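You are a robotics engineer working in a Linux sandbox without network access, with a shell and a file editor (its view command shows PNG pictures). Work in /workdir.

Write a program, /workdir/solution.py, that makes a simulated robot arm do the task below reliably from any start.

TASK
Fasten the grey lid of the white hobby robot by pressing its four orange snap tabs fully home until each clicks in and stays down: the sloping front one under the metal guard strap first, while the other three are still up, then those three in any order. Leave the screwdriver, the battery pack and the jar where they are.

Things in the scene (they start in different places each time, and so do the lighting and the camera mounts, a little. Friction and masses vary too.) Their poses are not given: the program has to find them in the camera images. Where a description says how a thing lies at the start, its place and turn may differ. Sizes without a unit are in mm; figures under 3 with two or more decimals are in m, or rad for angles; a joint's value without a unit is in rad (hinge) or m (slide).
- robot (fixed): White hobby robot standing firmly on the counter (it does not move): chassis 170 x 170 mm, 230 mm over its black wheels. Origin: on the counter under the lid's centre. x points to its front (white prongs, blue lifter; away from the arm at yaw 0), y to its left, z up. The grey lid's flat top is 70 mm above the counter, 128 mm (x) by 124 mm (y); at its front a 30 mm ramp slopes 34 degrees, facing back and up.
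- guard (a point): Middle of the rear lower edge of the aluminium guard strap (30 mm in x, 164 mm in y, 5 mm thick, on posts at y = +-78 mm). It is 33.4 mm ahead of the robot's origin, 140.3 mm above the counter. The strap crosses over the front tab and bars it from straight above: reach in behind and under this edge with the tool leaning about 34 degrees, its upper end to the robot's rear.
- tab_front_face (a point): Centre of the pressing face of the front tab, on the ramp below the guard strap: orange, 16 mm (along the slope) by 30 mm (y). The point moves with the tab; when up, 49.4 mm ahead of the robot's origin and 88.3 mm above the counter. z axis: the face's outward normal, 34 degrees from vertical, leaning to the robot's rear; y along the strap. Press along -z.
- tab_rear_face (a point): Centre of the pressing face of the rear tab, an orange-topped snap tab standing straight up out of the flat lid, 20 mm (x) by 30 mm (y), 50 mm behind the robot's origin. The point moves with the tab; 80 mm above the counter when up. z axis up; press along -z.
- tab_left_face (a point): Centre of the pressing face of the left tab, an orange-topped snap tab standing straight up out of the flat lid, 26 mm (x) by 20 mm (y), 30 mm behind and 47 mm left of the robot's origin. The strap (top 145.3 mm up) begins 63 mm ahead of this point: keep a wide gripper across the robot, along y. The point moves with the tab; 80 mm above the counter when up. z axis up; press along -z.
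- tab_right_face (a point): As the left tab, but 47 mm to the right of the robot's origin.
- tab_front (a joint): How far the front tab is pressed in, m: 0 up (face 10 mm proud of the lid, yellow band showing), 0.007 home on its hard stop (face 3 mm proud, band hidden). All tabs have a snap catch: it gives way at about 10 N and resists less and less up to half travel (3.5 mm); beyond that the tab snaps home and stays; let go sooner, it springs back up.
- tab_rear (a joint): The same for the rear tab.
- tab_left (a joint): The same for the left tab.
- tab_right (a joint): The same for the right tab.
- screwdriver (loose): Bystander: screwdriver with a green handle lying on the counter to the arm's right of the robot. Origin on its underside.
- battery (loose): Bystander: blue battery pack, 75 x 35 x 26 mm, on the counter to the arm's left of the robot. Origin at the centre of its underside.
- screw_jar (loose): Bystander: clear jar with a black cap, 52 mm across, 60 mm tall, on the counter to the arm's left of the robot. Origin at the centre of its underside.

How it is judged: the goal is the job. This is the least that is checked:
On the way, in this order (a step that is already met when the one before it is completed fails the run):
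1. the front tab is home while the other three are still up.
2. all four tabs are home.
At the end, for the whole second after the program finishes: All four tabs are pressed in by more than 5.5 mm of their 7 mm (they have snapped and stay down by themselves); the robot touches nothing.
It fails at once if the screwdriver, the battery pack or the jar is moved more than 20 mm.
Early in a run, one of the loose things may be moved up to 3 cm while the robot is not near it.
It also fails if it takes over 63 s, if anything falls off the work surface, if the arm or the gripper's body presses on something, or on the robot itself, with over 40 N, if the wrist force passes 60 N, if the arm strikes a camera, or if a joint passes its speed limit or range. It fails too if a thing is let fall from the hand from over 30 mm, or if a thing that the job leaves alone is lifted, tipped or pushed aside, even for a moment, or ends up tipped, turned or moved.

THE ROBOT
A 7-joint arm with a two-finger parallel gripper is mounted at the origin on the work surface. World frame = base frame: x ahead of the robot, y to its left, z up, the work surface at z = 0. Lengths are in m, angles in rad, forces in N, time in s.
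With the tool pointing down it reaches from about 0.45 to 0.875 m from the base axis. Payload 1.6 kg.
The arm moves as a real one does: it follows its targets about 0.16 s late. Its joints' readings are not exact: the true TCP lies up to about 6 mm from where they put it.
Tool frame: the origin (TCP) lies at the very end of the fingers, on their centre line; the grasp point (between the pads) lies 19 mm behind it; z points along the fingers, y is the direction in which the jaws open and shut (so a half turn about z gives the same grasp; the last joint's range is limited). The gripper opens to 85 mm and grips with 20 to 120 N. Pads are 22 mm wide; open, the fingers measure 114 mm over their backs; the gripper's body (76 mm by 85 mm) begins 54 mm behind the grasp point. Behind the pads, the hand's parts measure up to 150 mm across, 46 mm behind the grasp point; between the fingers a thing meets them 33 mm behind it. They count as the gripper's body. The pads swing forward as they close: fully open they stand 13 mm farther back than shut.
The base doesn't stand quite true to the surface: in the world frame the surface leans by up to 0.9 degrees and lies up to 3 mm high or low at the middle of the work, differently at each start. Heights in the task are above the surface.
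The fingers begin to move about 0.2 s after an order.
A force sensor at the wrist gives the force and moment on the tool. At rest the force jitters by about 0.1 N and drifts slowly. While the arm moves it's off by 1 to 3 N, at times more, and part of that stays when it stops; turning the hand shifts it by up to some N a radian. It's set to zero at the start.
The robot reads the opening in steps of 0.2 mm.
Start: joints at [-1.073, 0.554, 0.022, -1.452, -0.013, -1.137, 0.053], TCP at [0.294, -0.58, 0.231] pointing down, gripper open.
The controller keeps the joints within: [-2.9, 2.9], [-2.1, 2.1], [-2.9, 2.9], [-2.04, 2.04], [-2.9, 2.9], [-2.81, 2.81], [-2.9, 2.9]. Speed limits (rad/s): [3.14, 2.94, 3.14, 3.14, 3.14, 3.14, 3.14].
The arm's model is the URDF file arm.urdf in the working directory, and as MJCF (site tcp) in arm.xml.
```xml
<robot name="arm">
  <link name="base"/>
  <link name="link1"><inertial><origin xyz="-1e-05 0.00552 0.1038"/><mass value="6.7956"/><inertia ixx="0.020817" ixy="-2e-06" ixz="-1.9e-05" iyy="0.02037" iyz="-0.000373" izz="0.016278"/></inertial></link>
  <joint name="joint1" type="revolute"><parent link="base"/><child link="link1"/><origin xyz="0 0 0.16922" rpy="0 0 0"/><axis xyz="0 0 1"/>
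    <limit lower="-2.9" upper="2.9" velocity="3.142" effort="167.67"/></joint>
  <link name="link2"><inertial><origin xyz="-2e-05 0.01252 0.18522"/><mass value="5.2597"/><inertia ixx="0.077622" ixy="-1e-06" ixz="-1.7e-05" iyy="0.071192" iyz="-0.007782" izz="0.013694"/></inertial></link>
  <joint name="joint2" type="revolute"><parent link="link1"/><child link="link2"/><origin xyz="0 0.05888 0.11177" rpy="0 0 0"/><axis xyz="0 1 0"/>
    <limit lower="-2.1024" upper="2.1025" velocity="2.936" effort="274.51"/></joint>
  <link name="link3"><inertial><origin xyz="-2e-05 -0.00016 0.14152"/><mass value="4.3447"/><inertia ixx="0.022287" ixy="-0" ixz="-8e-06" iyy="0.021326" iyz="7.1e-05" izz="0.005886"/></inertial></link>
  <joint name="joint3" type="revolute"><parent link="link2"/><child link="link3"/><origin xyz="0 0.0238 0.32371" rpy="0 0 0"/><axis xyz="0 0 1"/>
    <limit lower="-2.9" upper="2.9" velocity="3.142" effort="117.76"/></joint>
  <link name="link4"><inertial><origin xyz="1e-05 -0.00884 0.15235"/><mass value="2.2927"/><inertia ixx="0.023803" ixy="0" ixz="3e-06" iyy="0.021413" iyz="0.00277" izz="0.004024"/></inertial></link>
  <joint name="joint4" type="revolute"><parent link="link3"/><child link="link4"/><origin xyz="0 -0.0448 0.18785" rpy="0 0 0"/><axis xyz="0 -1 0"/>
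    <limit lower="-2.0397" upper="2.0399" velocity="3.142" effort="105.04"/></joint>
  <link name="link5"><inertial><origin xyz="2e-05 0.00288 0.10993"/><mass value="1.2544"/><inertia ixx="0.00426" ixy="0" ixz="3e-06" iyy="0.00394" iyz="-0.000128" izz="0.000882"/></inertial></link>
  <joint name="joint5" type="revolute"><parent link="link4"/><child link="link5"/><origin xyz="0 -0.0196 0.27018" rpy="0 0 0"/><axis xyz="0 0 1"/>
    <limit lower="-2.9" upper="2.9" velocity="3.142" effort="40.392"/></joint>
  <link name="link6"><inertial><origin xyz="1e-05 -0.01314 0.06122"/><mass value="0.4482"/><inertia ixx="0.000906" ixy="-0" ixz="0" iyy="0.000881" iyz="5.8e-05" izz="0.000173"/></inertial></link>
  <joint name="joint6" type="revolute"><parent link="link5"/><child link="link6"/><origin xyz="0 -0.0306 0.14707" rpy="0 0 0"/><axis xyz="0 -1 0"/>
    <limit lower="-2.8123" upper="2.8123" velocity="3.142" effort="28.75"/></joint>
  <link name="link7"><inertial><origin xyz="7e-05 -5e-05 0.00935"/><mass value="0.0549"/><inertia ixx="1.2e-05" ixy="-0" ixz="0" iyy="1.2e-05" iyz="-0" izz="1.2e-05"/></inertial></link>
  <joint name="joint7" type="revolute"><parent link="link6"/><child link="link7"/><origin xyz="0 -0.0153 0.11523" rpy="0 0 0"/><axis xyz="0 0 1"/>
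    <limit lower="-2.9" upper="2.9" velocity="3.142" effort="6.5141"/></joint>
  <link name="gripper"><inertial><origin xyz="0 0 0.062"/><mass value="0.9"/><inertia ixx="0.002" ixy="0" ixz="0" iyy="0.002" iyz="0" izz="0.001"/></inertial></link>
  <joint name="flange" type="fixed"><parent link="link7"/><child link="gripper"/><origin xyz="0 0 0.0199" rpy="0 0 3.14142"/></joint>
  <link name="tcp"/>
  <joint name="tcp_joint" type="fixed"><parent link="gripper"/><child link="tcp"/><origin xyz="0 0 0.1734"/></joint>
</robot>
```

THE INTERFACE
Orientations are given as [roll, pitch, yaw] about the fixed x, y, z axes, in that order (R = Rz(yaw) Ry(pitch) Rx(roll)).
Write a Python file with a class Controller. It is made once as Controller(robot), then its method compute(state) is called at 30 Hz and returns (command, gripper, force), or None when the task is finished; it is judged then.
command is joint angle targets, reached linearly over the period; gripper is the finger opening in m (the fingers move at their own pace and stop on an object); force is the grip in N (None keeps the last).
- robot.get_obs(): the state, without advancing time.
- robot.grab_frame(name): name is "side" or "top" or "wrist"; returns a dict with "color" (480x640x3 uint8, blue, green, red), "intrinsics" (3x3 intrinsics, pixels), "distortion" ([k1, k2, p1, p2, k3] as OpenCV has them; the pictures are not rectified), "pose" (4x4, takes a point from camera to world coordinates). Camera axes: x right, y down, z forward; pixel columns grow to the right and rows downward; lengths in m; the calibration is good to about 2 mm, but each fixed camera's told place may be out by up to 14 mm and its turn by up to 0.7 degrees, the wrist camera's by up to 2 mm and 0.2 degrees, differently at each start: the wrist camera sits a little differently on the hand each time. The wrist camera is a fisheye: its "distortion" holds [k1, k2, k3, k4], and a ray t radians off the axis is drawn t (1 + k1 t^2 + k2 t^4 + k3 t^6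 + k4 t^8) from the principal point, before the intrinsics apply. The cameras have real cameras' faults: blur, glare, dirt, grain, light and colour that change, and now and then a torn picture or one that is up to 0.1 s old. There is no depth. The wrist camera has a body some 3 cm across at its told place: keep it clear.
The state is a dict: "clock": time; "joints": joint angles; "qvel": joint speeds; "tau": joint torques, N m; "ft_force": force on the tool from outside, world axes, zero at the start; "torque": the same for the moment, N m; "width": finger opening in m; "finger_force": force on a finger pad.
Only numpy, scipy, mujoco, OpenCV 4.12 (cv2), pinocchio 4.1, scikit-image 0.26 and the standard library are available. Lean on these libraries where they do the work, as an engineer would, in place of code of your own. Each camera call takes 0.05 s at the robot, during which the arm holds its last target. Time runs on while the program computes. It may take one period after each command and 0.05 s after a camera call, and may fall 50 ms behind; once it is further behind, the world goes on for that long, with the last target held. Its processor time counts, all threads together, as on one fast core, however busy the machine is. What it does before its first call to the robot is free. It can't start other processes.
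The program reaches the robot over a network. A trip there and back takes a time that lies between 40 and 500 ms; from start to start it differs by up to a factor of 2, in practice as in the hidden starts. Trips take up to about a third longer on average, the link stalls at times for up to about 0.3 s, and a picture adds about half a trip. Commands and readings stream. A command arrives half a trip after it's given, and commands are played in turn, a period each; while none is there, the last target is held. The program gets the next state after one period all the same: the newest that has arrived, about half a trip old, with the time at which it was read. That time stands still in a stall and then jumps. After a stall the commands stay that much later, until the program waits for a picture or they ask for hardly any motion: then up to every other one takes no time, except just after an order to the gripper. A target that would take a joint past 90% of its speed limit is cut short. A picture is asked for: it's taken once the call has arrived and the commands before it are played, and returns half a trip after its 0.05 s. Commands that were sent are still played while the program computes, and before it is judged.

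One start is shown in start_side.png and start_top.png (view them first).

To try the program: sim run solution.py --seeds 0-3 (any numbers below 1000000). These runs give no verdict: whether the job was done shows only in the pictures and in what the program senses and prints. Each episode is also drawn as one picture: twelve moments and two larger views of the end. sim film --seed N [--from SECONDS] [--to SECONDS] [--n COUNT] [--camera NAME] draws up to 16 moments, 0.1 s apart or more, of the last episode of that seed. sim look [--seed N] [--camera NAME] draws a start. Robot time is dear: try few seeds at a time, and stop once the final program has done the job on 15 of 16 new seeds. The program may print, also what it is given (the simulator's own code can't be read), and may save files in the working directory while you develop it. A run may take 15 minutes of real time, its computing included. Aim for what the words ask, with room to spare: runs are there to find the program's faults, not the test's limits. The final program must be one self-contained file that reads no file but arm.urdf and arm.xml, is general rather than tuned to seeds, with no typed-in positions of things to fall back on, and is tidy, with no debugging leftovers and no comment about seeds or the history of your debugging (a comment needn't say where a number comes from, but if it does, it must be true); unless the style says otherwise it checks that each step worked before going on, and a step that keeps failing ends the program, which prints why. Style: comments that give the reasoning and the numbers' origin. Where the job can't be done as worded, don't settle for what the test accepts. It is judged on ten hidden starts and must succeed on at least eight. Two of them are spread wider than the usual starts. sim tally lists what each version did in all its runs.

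View /workdir/start_side.png

View /workdir/start_top.png

```bash
cd /workdir; ls -la; cat arm.xml; sim --help; nproc; python -V
```

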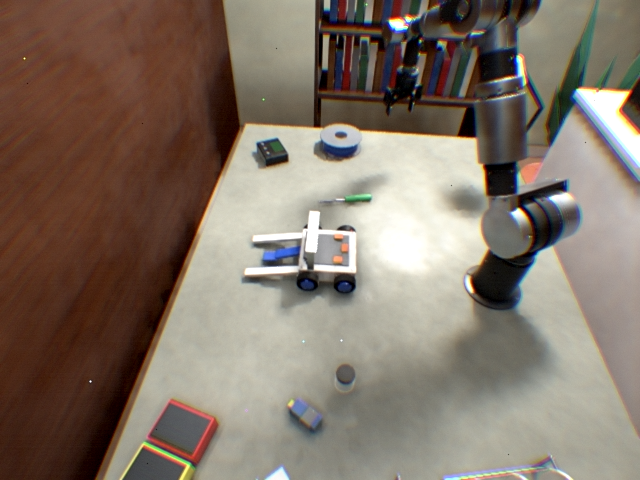

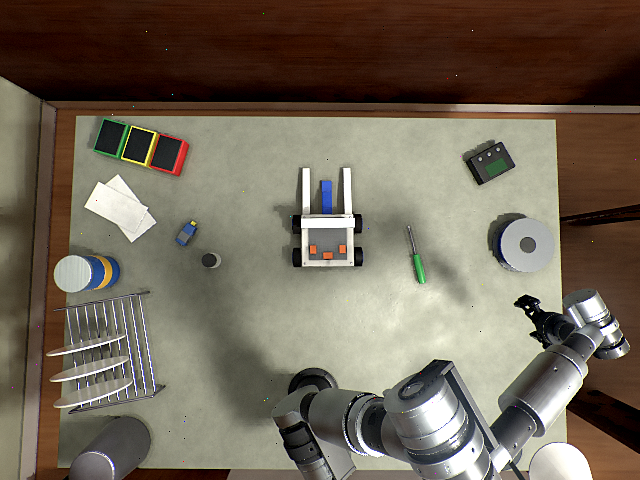

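```text
total 908
drwxr-xr-x  3 agent agent   4096 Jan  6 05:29 .
drwxr-xr-x 23 root  root    4096 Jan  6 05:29 ..
-rw-r--r--  1 agent agent   3477 Jan  1  1970 arm.urdf
-rw-r--r--  1 agent agent   2410 Jan  1  1970 arm.xml
drwxr-xr-x  2 agent agent   4096 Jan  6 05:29 pics
-rw-r--r--  1 agent agent 416927 Jan  1  1970 start_side.png
-rw-r--r--  1 agent agent 489366 Jan  1  1970 start_top.png
<mujoco model="arm">
  <compiler angle="radian" eulerseq="XYZ"/>
  <worldbody>
    <body name="link1" pos="0 0 0.16922" euler="0 0 0">
      <joint name="joint1" axis="0 0 1" range="-2.9 2.9" armature="4.33"/>
      <inertial pos="-1e-05 0.00552 0.1038" mass="6.7956" fullinertia="0.020817 0.02037 0.016278 -2e-06 -1.9e-05 -0.000373"/>
      <body name="link2" pos="0 0.05888 0.11177" euler="0 0 0">
        <joint name="joint2" axis="0 1 0" range="-2.1024 2.1025" armature="11.4"/>
        <inertial pos="-2e-05 0.01252 0.18522" mass="5.2597" fullinertia="0.077622 0.071192 0.013694 -1e-06 -1.7e-05 -0.007782"/>
        <body name="link3" pos="0 0.0238 0.32371" euler="0 0 0">
          <joint name="joint3" axis="0 0 1" range="-2.9 2.9" armature="2.45"/>
          <inertial pos="-2e-05 -0.00016 0.14152" mass="4.3447" fullinertia="0.022287 0.021326 0.005886 -0 -8e-06 7.1e-05"/>
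          <body name="link4" pos="0 -0.0448 0.18785" euler="0 0 0">
            <joint name="joint4" axis="0 -1 0" range="-2.0397 2.0399" armature="1.44"/>
            <inertial pos="1e-05 -0.00884 0.15235" mass="2.2927" fullinertia="0.023803 0.021413 0.004024 0 3e-06 0.00277"/>
            <body name="link5" pos="0 -0.0196 0.27018" euler="0 0 0">
              <joint name="joint5" axis="0 0 1" range="-2.9 2.9" armature="0.247"/>
              <inertial pos="2e-05 0.00288 0.10993" mass="1.2544" fullinertia="0.00426 0.00394 0.000882 0 3e-06 -0.000128"/>
              <body name="link6" pos="0 -0.0306 0.14707" euler="0 0 0">
                <joint name="joint6" axis="0 -1 0" range="-2.8123 2.8123" armature="0.15"/>
                <inertial pos="1e-05 -0.01314 0.06122" mass="0.4482" fullinertia="0.000906 0.000881 0.000173 -0 0 5.8e-05"/>
                <body name="link7" pos="0 -0.0153 0.11523" euler="0 0 0">
                  <joint name="joint7" axis="0 0 1" range="-2.9 2.9" armature="0.0121"/>
                  <inertial pos="7e-05 -5e-05 0.00935" mass="0.0549" fullinertia="1.2e-05 1.2e-05 1.2e-05 -0 0 -0"/>
                  <body name="gripper" pos="0 0 0.0199" euler="0 0 3.14142">
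                    <inertial pos="0 0 0.062" mass="0.9" diaginertia="0.002 0.002 0.001"/>
                    <site name="tcp" pos="0 0 0.1734"/>
                  </body>
                </body>
              </body>
            </body>
          </body>
        </body>
      </body>
    </body>
  </worldbody>
</mujoco>usage: sim [-h] {run,look,film,tally} ...

positional arguments:
  {run,look,film,tally}

options:
  -h, --help            show this help message and exit
4
Python 3.13.15
```

```bash
cd /workdir; for c in run look film tally; do sim $c --help; done; ls pics; for s in 1 2 3 4 5 6; do sim look --seed $s --camera top; done; sim look --seed 1 --camera wrist; ls pics
```

```text
usage: sim run [-h] [--seeds SEEDS] [--film] program

positional arguments:
  program

options:
  -h, --help     show this help message and exit
  --seeds SEEDS
  --film
usage: sim look [-h] [--seed SEED] [--camera CAMERA]

options:
  -h, --help       show this help message and exit
  --seed SEED
  --camera CAMERA
usage: sim film [-h] [--seed SEED] [--from START] [--to STOP] [--n N]
                [--camera CAMERA]

options:
  -h, --help       show this help message and exit
  --seed SEED
  --from START
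  --to STOP
  --n N
  --camera CAMERA
usage: sim tally [-h] [program]

positional arguments:
  program

options:
  -h, --help  show this help message and exit
picture: /workdir/pics/look_1.png
picture: /workdir/pics/look_2.png
picture: /workdir/pics/look_3.png
picture: /workdir/pics/look_4.png
picture: /workdir/pics/look_5.png
picture: /workdir/pics/look_6.png
picture: /workdir/pics/look_7.png
look_1.png
look_2.png
look_3.png
look_4.png
look_5.png
look_6.png
look_7.png
```

```bash
cd /workdir; python -c "
import cv2,numpy as np
I=[cv2.imread(f'pics/look_{i}.png') for i in range(1,8)]
print([i.shape for i in I])
cv2.imwrite('m.png',np.vstack([np.hstack(I[:3]),np.hstack(I[3:6])]))"
```

View /workdir/m.png

View /workdir/pics/look_7.png

```text
[(480, 640, 3), (480, 640, 3), (480, 640, 3), (480, 640, 3), (480, 640, 3), (480, 640, 3), (480, 640, 3)]
```

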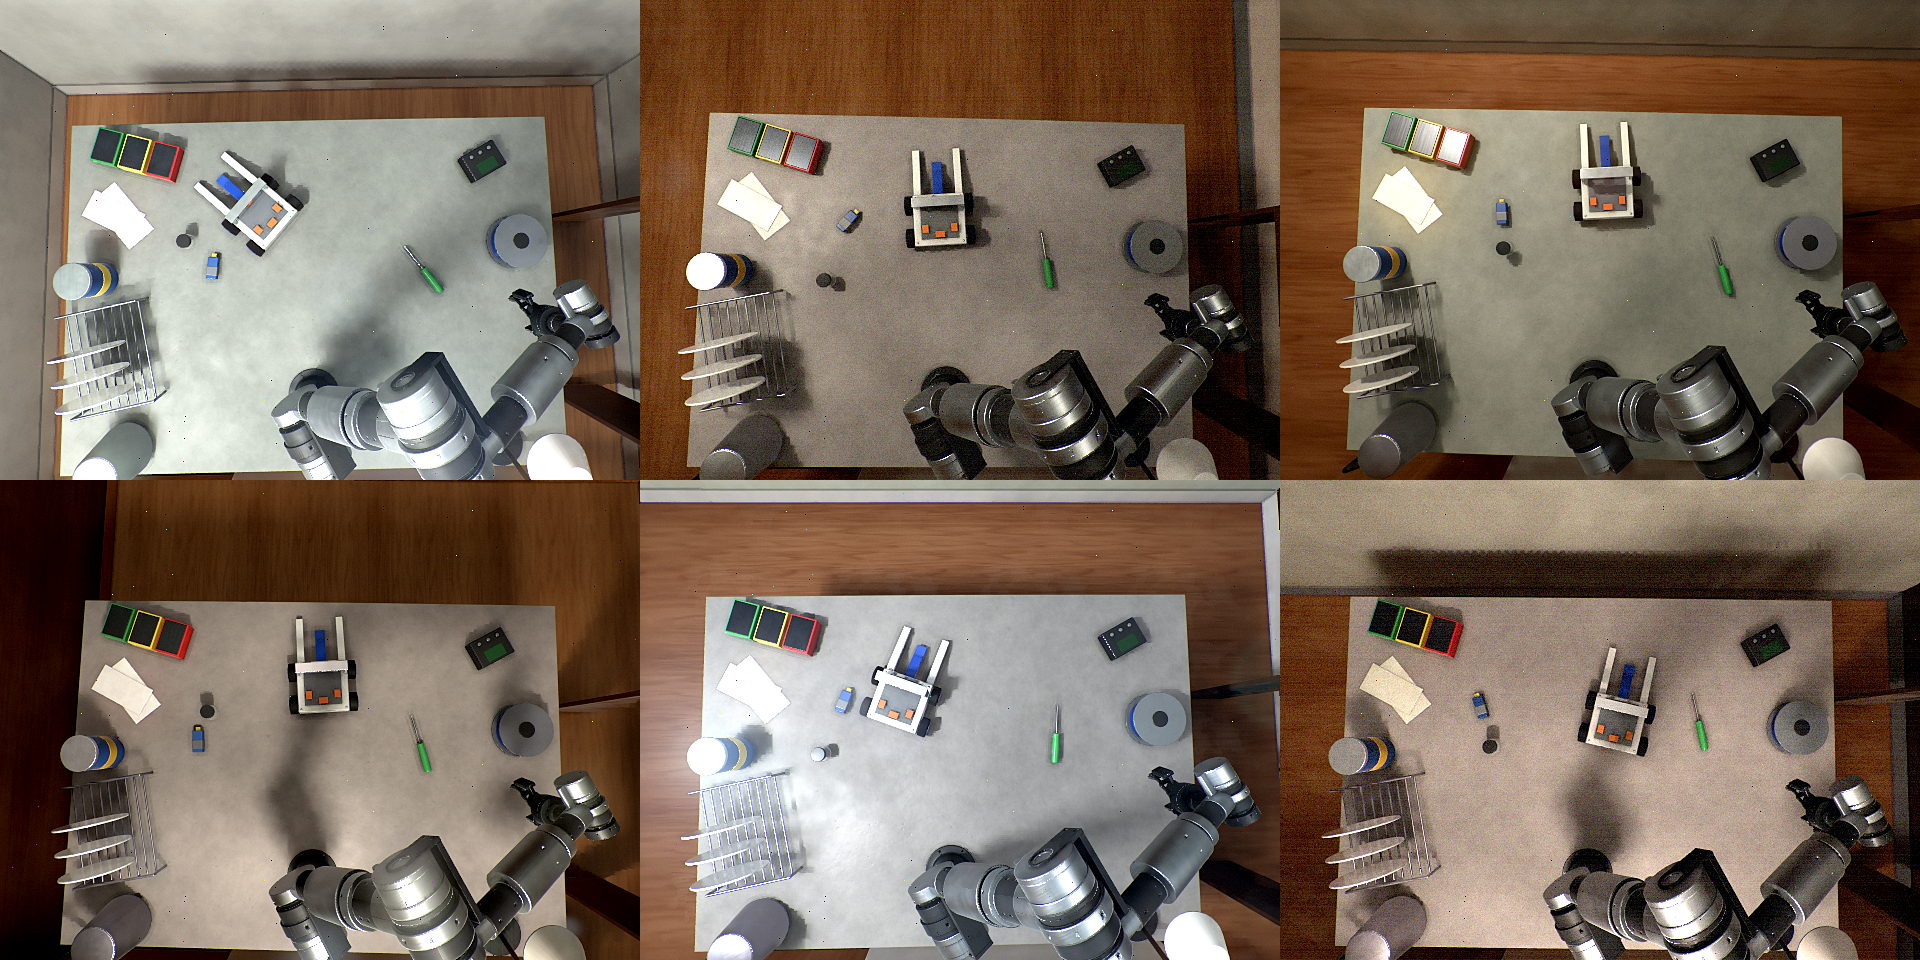

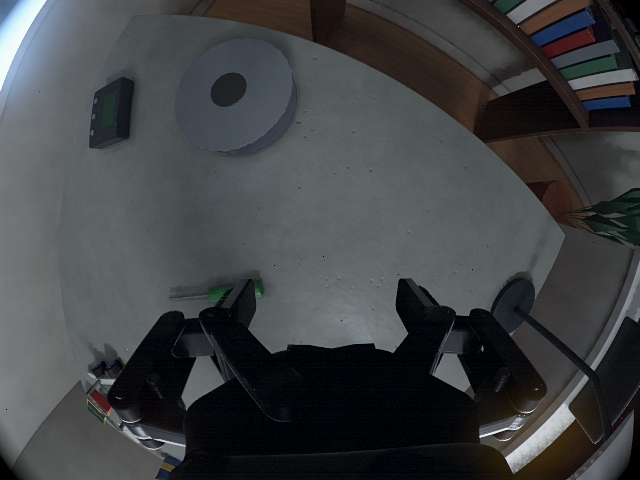

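```bash
cd /workdir; mkdir -p dev; cat > probe0.py <<'E'
import numpy as np, pickle, mujoco
np.set_printoptions(precision=4,suppress=True)
class Controller:
    def __init__(s,robot):
        s.r=robot; s.n=0
        s.m=mujoco.MjModel.from_xml_path('arm.xml'); s.d=mujoco.MjData(s.m)
    def compute(s,st):
        s.n+=1
        if s.n==1:
            s.q=np.array(st['joints']); print(st)
            F={}
            for c in ['top','side','wrist']:
                f=s.r.grab_frame(c); F[c]=f; print(c,{k:v for k,v in f.items() if k!='color'},s.r.get_obs()['clock'])
            s.d.qpos[:]=s.q; mujoco.mj_kinematics(s.m,s.d)
            T=np.eye(4);T[:3,:3]=s.d.site_xmat[0].reshape(3,3);T[:3,3]=s.d.site_xpos[0]
            print(T); print(np.linalg.inv(T)@F['wrist']['pose'])
            pickle.dump(F,open('dev/f0.pkl','wb'))
        if s.n%5==0: print(st['clock'],st['width'],st['ft_force'],st['finger_force'])
        if s.n==60:
            import cv2; cv2.imwrite('dev/closed.png',s.r.grab_frame('wrist')['color']); return None
        return s.q,0.0,40
E
sim run probe0.py --seeds 1
```

```text
seed 1: ran (3.92 s)
  peaks (forces smoothed over 0.04 s; joint_speed as a share of its limit): {'wrist_N': 0.07, 'joint_speed': 0.0}
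  printed:
    {'clock': 0.0, 'joints': array([-1.0728,  0.5537,  0.0225, -1.4515, -0.0129, -1.1366,  0.0528]), 'qvel': array([-0.0028, -0.0002,  0.0033,  0.0026,  0.0021,  0.0029,  0.0014]), 'tau': array([  0.4249, -45.293 ,  -1.4618,  14.3845,  -0.5074,   0.0223,
             0.0066]), 'ft_force': array([0., 0., 0.]), 'torque': array([ 0.0028, -0.0063,  0.0019]), 'finger_force': 0.0, 'width': 0.08549799999999999}
    top {'intrinsics': array([[366.35,   0.  , 321.98],
           [  0.  , 366.46, 233.03],
           [  0.  ,   0.  ,   1.  ]]), 'distortion': array([-0.0326,  0.0369, -0.0002, -0.0002, -0.0128]), 'pose': array([[-0.0203, -0.9979,  0.0608,  0.4532],
           [-0.9998,  0.0206,  0.004 , -0.0275],
           [-0.0052, -0.0607, -0.9981,  1.2632],
           [ 0.    ,  0.    ,  0.    ,  1.    ]])} 0.125
    side {'intrinsics': array([[391.31,   0.  , 316.67],
           [  0.  , 390.74, 237.13],
           [  0.  ,   0.  ,   1.  ]]), 'distortion': array([-0.0538,  0.0624,  0.0001,  0.0006, -0.0206]), 'pose': array([[-0.9996, -0.0204,  0.0174,  0.5106],
           [-0.0268,  0.7356, -0.6769,  0.7454],
           [ 0.001 , -0.6771, -0.7359,  0.9519],
           [ 0.    ,  0.    ,  0.    ,  1.    ]])} 0.2917
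    wrist {'intrinsics': array([[247.032,   0.   , 319.044],
           [  0.   , 247.128, 241.428],
           [  0.   ,   0.   ,   1.   ]]), 'distortion': array([-0.0224,  0.0043, -0.0032,  0.0003]), 'pose': array([[-0.8915, -0.437 , -0.119 ,  0.3275],
           [-0.4529,  0.8609,  0.2317, -0.6363],
           [ 0.0012,  0.2605, -0.9655,  0.3738],
           [ 0.    ,  0.    ,  0.    ,  1.    ]])} 0.45
    [[ 0.4528 -0.8916  0.      0.2943]
     [-0.8916 -0.4528  0.0001 -0.5795]
     [-0.0001 -0.0001 -1.      0.2312]
     [ 0.      0.      0.      1.    ]]
    [[ 0.0002 -0.9655 -0.2604  0.0656]
     [ 1.     -0.0002  0.0012 -0.0039]
     [-0.0012 -0.2604  0.9655 -0.1426]
     [ 0.      0.      0.      1.    ]]
    0.575 0.08549799999999999 [ 0.0351 -0.0662  0.1544] 0.0
    0.75 0.082937 [-0.0003  0.2136 -0.2714] 0.0
    0.9167 0.060281999999999995 [ 0.0258 -0.0947  0.0589] 0.0
    1.075 0.036051 [0.05   0.1609 0.0596] 0.0
    1.25 0.008471 [ 0.0376 -0.1131  0.0783] 0.0
    1.4167 0.0 [ 0.0157  0.0938 -0.0766] 0.0
    1.5833 0.0 [-0.0954 -0.0699  0.1004] 0.0
    1.75 0.0 [-0.021   0.0121  0.1016] 0.0
    1.9167 0.0 [-0.1449  0.0614 -0.1498] 0.0
    2.0833 0.0 [0.0603 0.1489 0.0353] 0.0
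    2.25 0.0 [-0.0549 -0.0507  0.0306] 0.0
    2.4167 0.0 [0.0091 0.0232 0.0011] 0.0
seed 1 drawn, picture: /workdir/pics/film_1_1.png
1 run
```

View /workdir/pics/film_1_1.png

View /workdir/dev/closed.png

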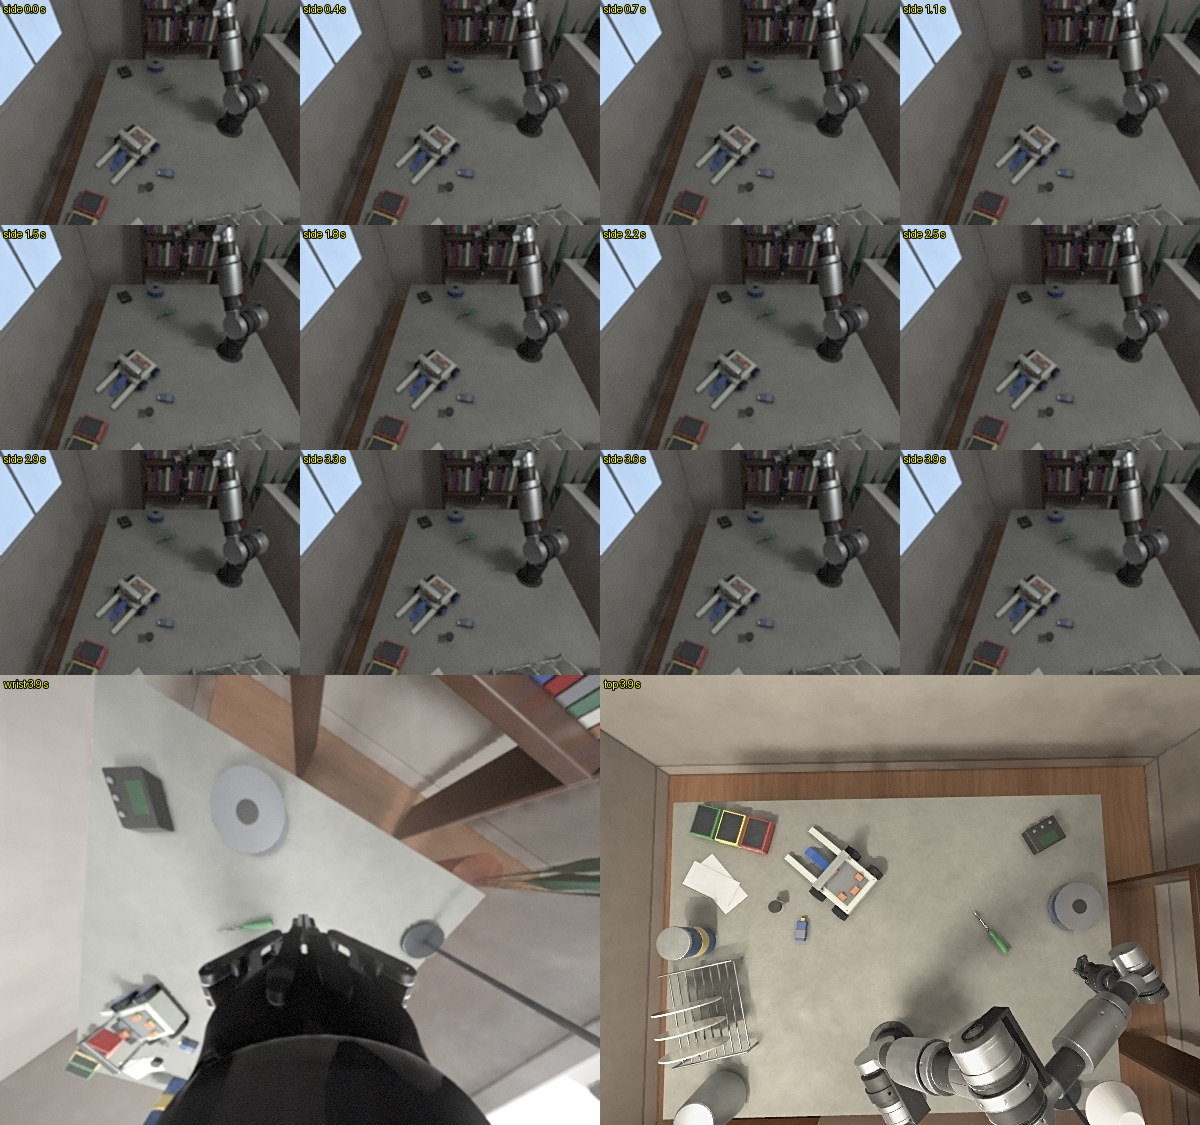

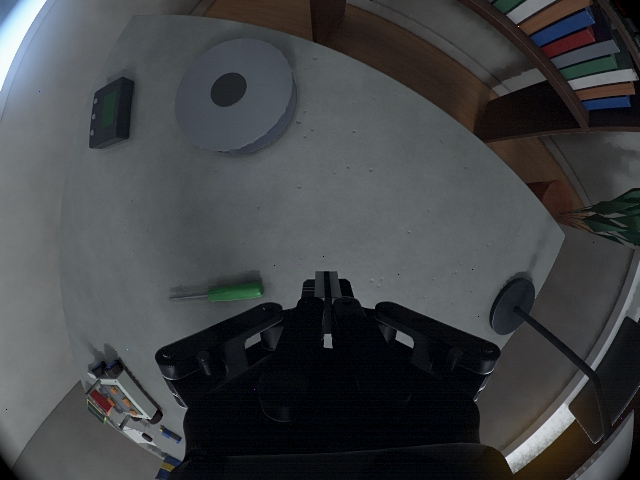

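```bash
cd /workdir; for s in $(seq 7 30); do sim look --seed $s --camera top >/dev/null; done; python -c "
import cv2,numpy as np
I=[cv2.imread(f'pics/look_{i}.png')[90:430,130:470] for i in range(8,32)]
cv2.imwrite('m.png',np.vstack([np.hstack(I[k*6:k*6+6]) for k in range(4)]))"
cat > dev/reach.py <<'E'
import numpy as np, mujoco
from scipy.optimize import least_squares
from scipy.spatial.transform import Rotation as Ro
np.set_printoptions(precision=2,suppress=True)
m=mujoco.MjModel.from_xml_path('arm.xml'); d=mujoco.MjData(m)
lim=np.array([2.9,2.1,2.9,2.04,2.9,2.81,2.9])-0.03
def fk(q):
    d.qpos[:]=q; mujoco.mj_kinematics(m,d); return d.site_xpos[0].copy(),d.site_xmat[0].reshape(3,3).copy()
rng=np.random.default_rng(0)
for R in [0.45,0.5,0.55,0.6,0.65]:
  for yaw in [-0.5,0,0.5]:
    lean=np.radians(38)
    Rz=Ro.from_euler('z',yaw).as_matrix()
    p=np.array([R,0,0])+Rz@[0.0494,0,0.0883]
    Rt=Rz@Ro.from_euler('y',-lean).as_matrix()@np.diag([1,-1,-1])
    def f(q):
        a,b=fk(q); return np.r_[a-p,0.3*Ro.from_matrix(b@Rt.T).as_rotvec()]
    S=[least_squares(f,rng.uniform(-lim,lim),bounds=(-lim,lim),max_nfev=80) for _ in range(25)]
    S.sort(key=lambda s:s.cost)
    print(R,yaw,round(np.sqrt(2*S[0].cost),4),S[0].x,sum(s.cost<1e-8 for s in S))
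E
python dev/reach.py
```

View /workdir/m.png

```text
0.45 -0.5 0.0485 [ 0.99  1.33 -1.41 -2.01  1.68 -0.79 -0.58] 0
0.45 0 0.0671 [ 0.78  1.21 -1.38 -2.01  1.83 -1.09 -1.35] 0
0.45 0.5 0.0486 [ 2.15 -1.3  -1.42 -2.01  1.63  1.05 -2.57] 0
0.5 -0.5 0.0147 [ 0.96  1.31  1.44  2.01 -1.5  -1.04 -0.66] 0
0.5 0 0.0328 [ 0.77  1.24 -1.37 -2.01  1.96 -1.09 -1.42] 0
0.5 0.5 0.0157 [ 0.58  1.25 -1.34 -2.01  1.96 -1.48 -2.  ] 0
0.55 -0.5 0.0 [ 0.58  0.72 -0.57 -2.    1.31  0.06 -0.59] 5
0.55 0 0.0 [ 0.73  1.14 -1.23 -2.    2.05 -0.94 -1.55] 5
0.55 0.5 0.0 [ 2.52 -0.77  0.72  1.98 -1.86  0.07 -2.01] 4
0.6 -0.5 0.0 [ 0.41  0.7  -0.47 -1.9   2.05  0.08 -1.45] 9
0.6 0 0.0 [ 0.73  1.57  1.22  1.89 -1.08 -1.61 -1.06] 5
0.6 0.5 0.0 [ 0.21  0.74 -0.53 -1.88  1.65 -0.7  -2.02] 6
0.65 -0.5 0.0 [ 2.85 -0.86 -2.17 -1.95 -1.7  -1.11  2.12] 11
0.65 0 0.0 [ 2.47 -1.25 -1.65 -1.95 -1.97 -1.22  1.43] 13
0.65 0.5 0.0 [ 2.48 -0.98 -1.97 -1.93 -1.71 -0.54  0.97] 12
```

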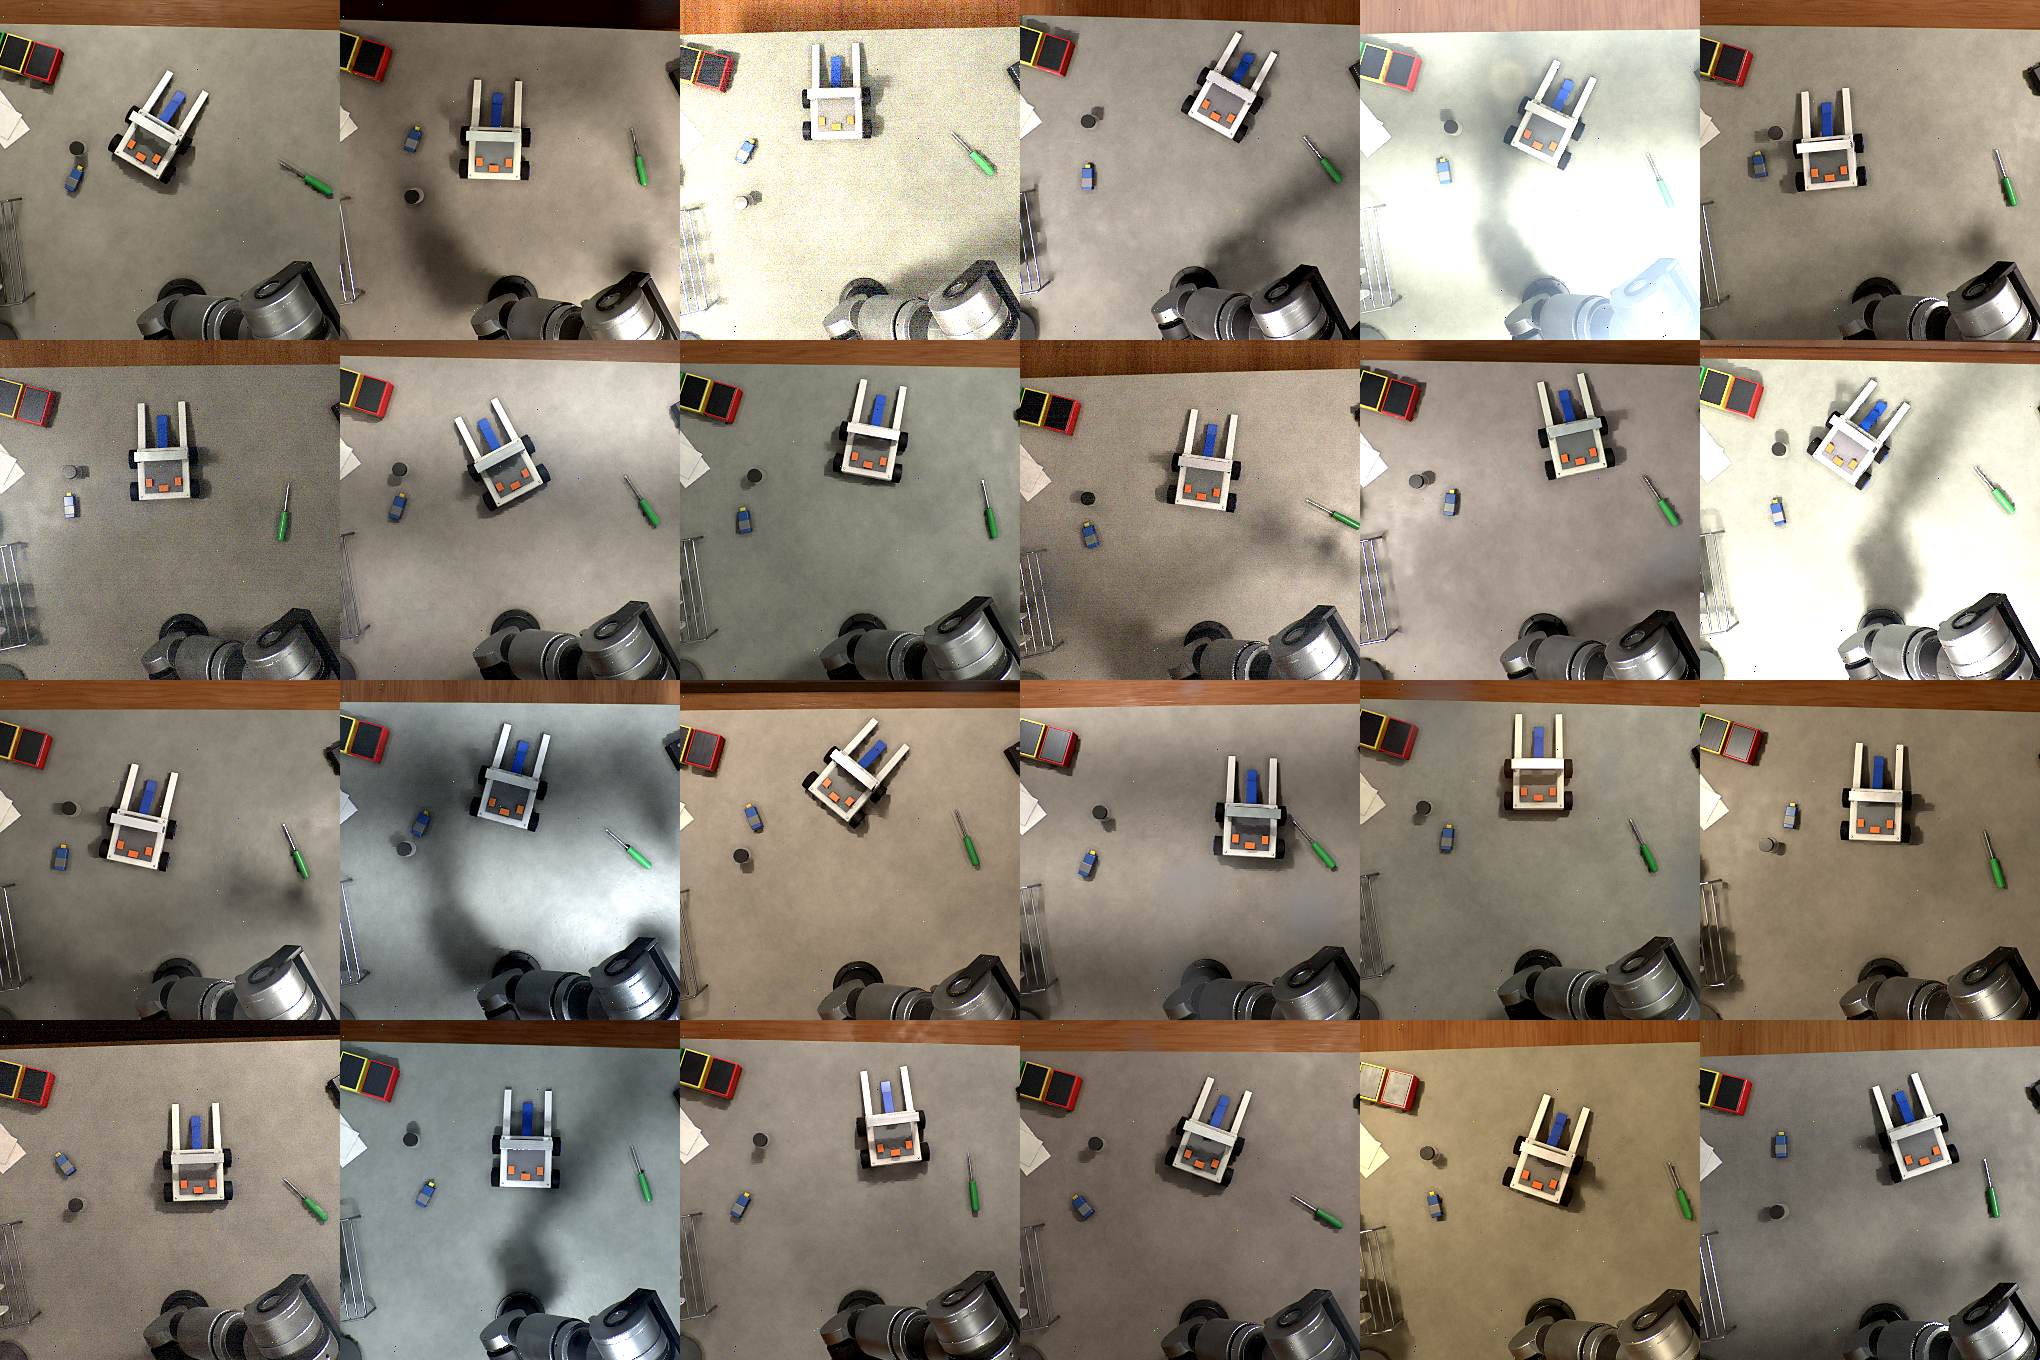

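```bash
cd /workdir; cat > dev/ortho.py <<'E'
import pickle,cv2,numpy as np
F=pickle.load(open('dev/f0.pkl','rb'));f=F['top']
xs=np.arange(0.95,0.35,-0.0007);ys=np.arange(0.55,-0.05,-0.0007)
X,Y=np.meshgrid(xs,ys,indexing='ij');P=np.stack([X,Y,0*X+0.08],-1).reshape(-1,3)
T=np.linalg.inv(f['pose']);Pc=P@T[:3,:3].T+T[:3,3]
uv=cv2.projectPoints(Pc,np.zeros(3),np.zeros(3),f['intrinsics'],f['distortion'])[0].reshape(*X.shape,2).astype('f4')
cv2.imwrite('m.png',cv2.remap(f['color'],uv,None,cv2.INTER_CUBIC))
E
python dev/ortho.py
```

View /workdir/m.png

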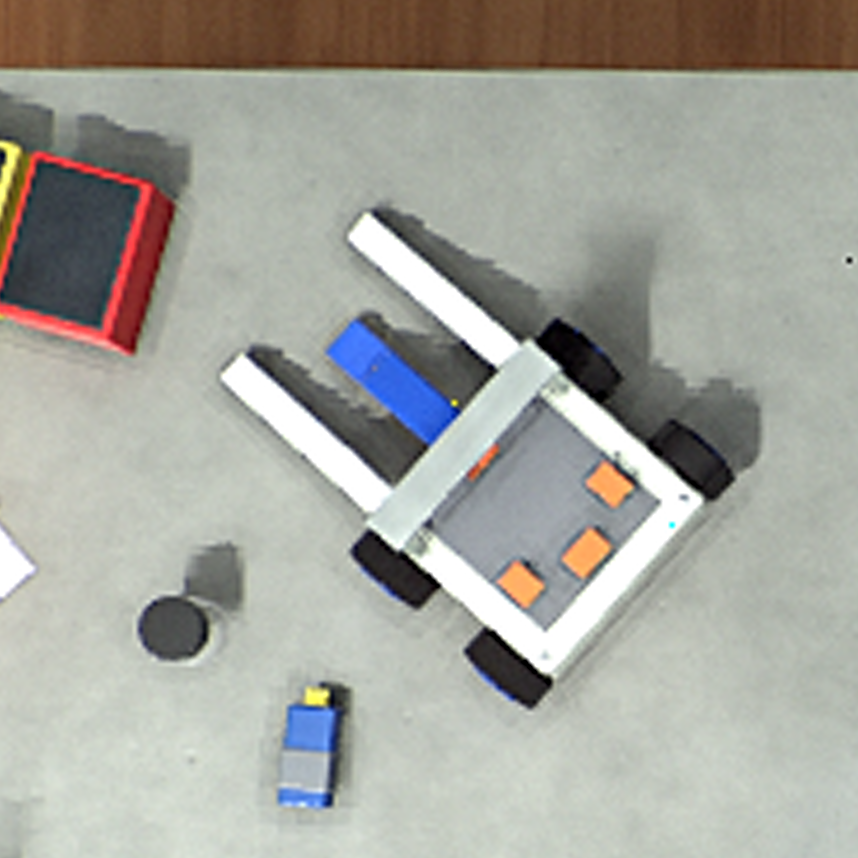

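```bash
cd /workdir; cat > dev/lib.py <<'E'
import numpy as np, mujoco, cv2, pickle
from scipy.optimize import least_squares
from scipy.spatial.transform import Rotation as Ro
np.set_printoptions(precision=4,suppress=True,linewidth=150)
m=mujoco.MjModel.from_xml_path('arm.xml'); d=mujoco.MjData(m)
lim=np.array([2.9,2.1,2.9,2.04,2.9,2.81,2.9])-0.03
def fk(q):
    d.qpos[:]=q; mujoco.mj_kinematics(m,d); return d.site_xpos[0].copy(),d.site_xmat[0].reshape(3,3).copy()
def ik(p,Rt,q0,w=1e-3):
    def f(q):
        a,b=fk(q); return np.r_[a-p,0.3*Ro.from_matrix(b@Rt.T).as_rotvec(),w*(q-q0)]
    s=least_squares(f,np.clip(q0,-lim+1e-4,lim-1e-4),bounds=(-lim,lim),max_nfev=60); return s.x,np.linalg.norm(s.fun[:6])
def toolR(yaw,lean,inward=False):
    return Ro.from_euler('z',yaw).as_matrix()@Ro.from_euler('y',-lean).as_matrix()@(np.diag([-1,1,-1]) if inward else np.diag([1,-1,-1]))
def top(f):
    c=0.003
    xs=np.arange(0.25,1.05,c);ys=np.arange(-0.55,0.55,c)
    X,Y=np.meshgrid(xs,ys,indexing='ij');P=np.stack([X,Y,0*X+0.08],-1).reshape(-1,3)
    T=np.linalg.inv(f['pose']);Pc=P@T[:3,:3].T+T[:3,3]
    uv=cv2.projectPoints(Pc,np.zeros(3),np.zeros(3),f['intrinsics'],f['distortion'])[0].reshape(*X.shape,2).astype('f4')
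    I=cv2.remap(f['color'],uv,None,cv2.INTER_LINEAR).astype('f4')
    w=I[...,2]-I[...,0]
    w=cv2.GaussianBlur(w,(0,0),1.7)-cv2.GaussianBlur(w,(0,0),6)
    pad=70;W=np.pad(w,pad);best=[]
    for yaw in np.radians(np.arange(-90,90,2)):
        def at(x,y):
            i=pad+round((x*np.cos(yaw)-y*np.sin(yaw))/c);j=pad+round((x*np.sin(yaw)+y*np.cos(yaw))/c)
            return W[i:i+len(xs),j:j+len(ys)]
        s=np.minimum.reduce([at(-.05,0),at(-.03,.047),at(-.03,-.047)])+np.minimum.reduce([-at(.11,0),-at(.16,0)])
        i,j=np.unravel_index(s.argmax(),s.shape);best.append((s[i,j],xs[i],ys[j],yaw))
    return max(best)
E
cat > dev/t1.py <<'E'
import sys;sys.path.insert(0,'dev')
from lib import *
F=pickle.load(open('dev/f0.pkl','rb'));f=F['top']
print(top(f))
# base ring pixel as reference
for i in list(range(1,7))+list(range(8,32))+['s']:
    g=dict(f);g['color']=cv2.imread(f'pics/look_{i}.png' if i!='s' else 'start_top.png')
    s,x,y,yaw=top(g);print(i,np.array([s,x,y,np.degrees(yaw),np.hypot(x,y),np.degrees(yaw-np.arctan2(y,x))]))
E
python dev/t1.py
cat dev/lib.py > probe1.py; cat >> probe1.py <<'E'
class Controller:
    def __init__(s,robot): s.r=robot; s.g=s.run(); s.D={}
    def compute(s,st):
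        s.st=st
        q=next(s.g,None)
        return None if q is None else (q,0.0,60)
    def go(s,q):
        T=max(0.6,np.abs(q-s.q).max()/0.8);n=int(T*30);q0=s.q
        for t in np.linspace(0,1,n): yield q0+(q-q0)*(10*t**3-15*t**4+6*t**5)
        s.q=q
        for _ in range(15): yield q
    def snap(s,name,c):
        f=s.r.grab_frame(c);f['q']=s.r.get_obs()['joints'];s.D[name]=f;cv2.imwrite(f'dev/p1_{name}.png',f['color']);print(name,s.q,s.st['ft_force'],f['q']-s.q);return f
    def run(s):
        s.q=np.array(s.st['joints'])
        f=s.snap('top','top');sc,x,y,yaw=top(f);print(sc,x,y,yaw,np.hypot(x,y))
        o=np.array([x,y,0]);Rz=Ro.from_euler('z',yaw).as_matrix()
        for k,(p,lean) in enumerate([([-0.05,0,0.25],0),([-0.05,0,0.18],0),([-0.05,0,0.20],0.3)]):
            q,e=ik(o+Rz@p,toolR(yaw,lean),s.q);print(e)
            yield from s.go(q);s.snap(f'w{k}','wrist')
        q,e=ik(np.array([0.6,0,0.4]),toolR(0,0.5),s.q);yield from s.go(q)
        c=f['pose'][:3,3]
        R=np.array([[0,0,1],[1,0,0],[0,1,0.]])
        R=Ro.from_euler('z',-0.9).as_matrix()@R
        q,e=ik(np.array([c[0],c[1],c[2]-0.24])+0.05*R[:,2],R,np.array([1.0,0.1,0,-0.6,0,0,0]));print(e,q)
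        if e<0.01:
            yield from s.go(q);s.snap('prof','top')
        pickle.dump(s.D,open('dev/p1.pkl','wb'))
E
python - <<'E'
import sys;sys.path.insert(0,'dev')
from lib import *
c=np.array([0.453,-0.027,1.263])
for a in [0,-0.5,-0.9,-1.3]:
    R=Ro.from_euler('z',a).as_matrix()@np.array([[0,0,1],[1,0,0],[0,1,0.]])
    q,e=ik(c-[0,0,.24]+0.05*R[:,2],R,np.array([1.0,0.1,0,-0.6,0,0,0]));print(a,e,q);fk(q);print(d.xpos[4:8])
E
```

```text
(np.float32(187.63742), np.float64(0.5950000000000003), np.float64(0.1760000000000006), np.float64(0.8377580409572782))
1 [188.7857   0.595    0.176   48.       0.6205  31.5219]
2 [159.1753   0.577    0.05     2.       0.5792  -2.9526]
3 [157.5888   0.664   -0.04     2.       0.6652   5.4474]
4 [135.0915   0.619   -0.025    4.       0.6195   6.3128]
5 [139.8142   0.574    0.182  -22.       0.6022 -39.5924]
6 [118.2478   0.499   -0.07   -16.       0.5039  -8.0146]
8 [164.8546   0.526    0.116  -36.       0.5386 -48.4365]
9 [150.2132   0.499    0.101   -2.       0.5091 -13.4424]
10 [141.4593   0.634    0.095    0.       0.6411  -8.5219]
11 [164.6505   0.658   -0.061  -28.       0.6608 -22.7035]
12 [116.2181   0.565    0.005  -26.       0.565  -26.507 ]
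13 [161.1287   0.469    0.182    0.       0.5031 -21.2092]
14 [143.9637   0.562    0.071    2.       0.5665  -5.2003]
15 [150.8465   0.565    0.053   24.       0.5675  18.641 ]
16 [168.0754   0.634   -0.022  -14.       0.6344 -12.0126]
17 [168.4611   0.532    0.005  -12.       0.532  -12.5385]
18 [171.5639   0.643   -0.103   14.       0.6512  23.1007]
19 [157.2083   0.64     0.122  -42.       0.6515 -52.7925]
20 [153.8414   0.478    0.158  -18.       0.5034 -36.291 ]
21 [131.4966   0.613    0.053  -18.       0.6153 -22.9415]
22 [138.8848   0.655    0.068  -42.       0.6585 -47.927 ]
23 [166.086    0.502   -0.145   -4.       0.5225  12.1111]
24 [147.9366   0.661    0.02    -2.       0.6613  -3.7331]
25 [160.5195   0.559    0.029   -2.       0.5598  -4.9697]
26 [166.3972   0.49    -0.04     0.       0.4916   4.6669]
27 [154.2865   0.532   -0.001   -4.       0.532   -3.8923]
28 [137.781    0.61    -0.091   10.       0.6168  18.4848]
29 [143.8206   0.571    0.002  -20.       0.571  -20.2007]
30 [157.6009   0.502    0.011  -22.       0.5021 -23.2553]
31 [168.3707   0.58    -0.112   18.       0.5907  28.9295]
s [155.2492   0.505   -0.04    -2.       0.5066   2.5288]
0 5.575685297494208e-06 [ 0.7501 -0.2703 -0.3783 -1.2169 -0.6434 -0.6712 -1.1461]
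[[-0.1396 -0.074   0.7696]
 [ 0.0793 -0.0228  0.9207]
 [ 0.1945 -0.0131  1.0167]
 [ 0.3097 -0.027   1.023 ]]
-0.5 7.673437129655597e-06 [ 0.5085 -0.1814 -0.0758 -1.2463 -1.2375 -1.0173 -0.6052]
[[-0.102  -0.0134  0.7835]
 [ 0.1215  0.0666  0.9141]
 [ 0.2303  0.1046  1.0104]
 [ 0.3272  0.0417  1.023 ]]
-0.9 9.177927132204251e-06 [ 0.9631  0.062  -0.4959 -1.0466 -1.452  -1.4035 -0.4765]
[[-0.0296  0.0333  0.7929]
 [ 0.1926  0.1277  0.9157]
 [ 0.2978  0.1799  1.0094]
 [ 0.3639  0.0852  1.023 ]]
-1.3 1.3290271303706888e-05 [ 0.4939  0.1937  0.0082 -0.6597  1.4161  1.7433  2.4111]
[[0.0691 0.0802 0.7829]
 [0.2571 0.1607 0.9605]
 [0.374  0.2194 1.0344]
 [0.4147 0.1111 1.023 ]]
```

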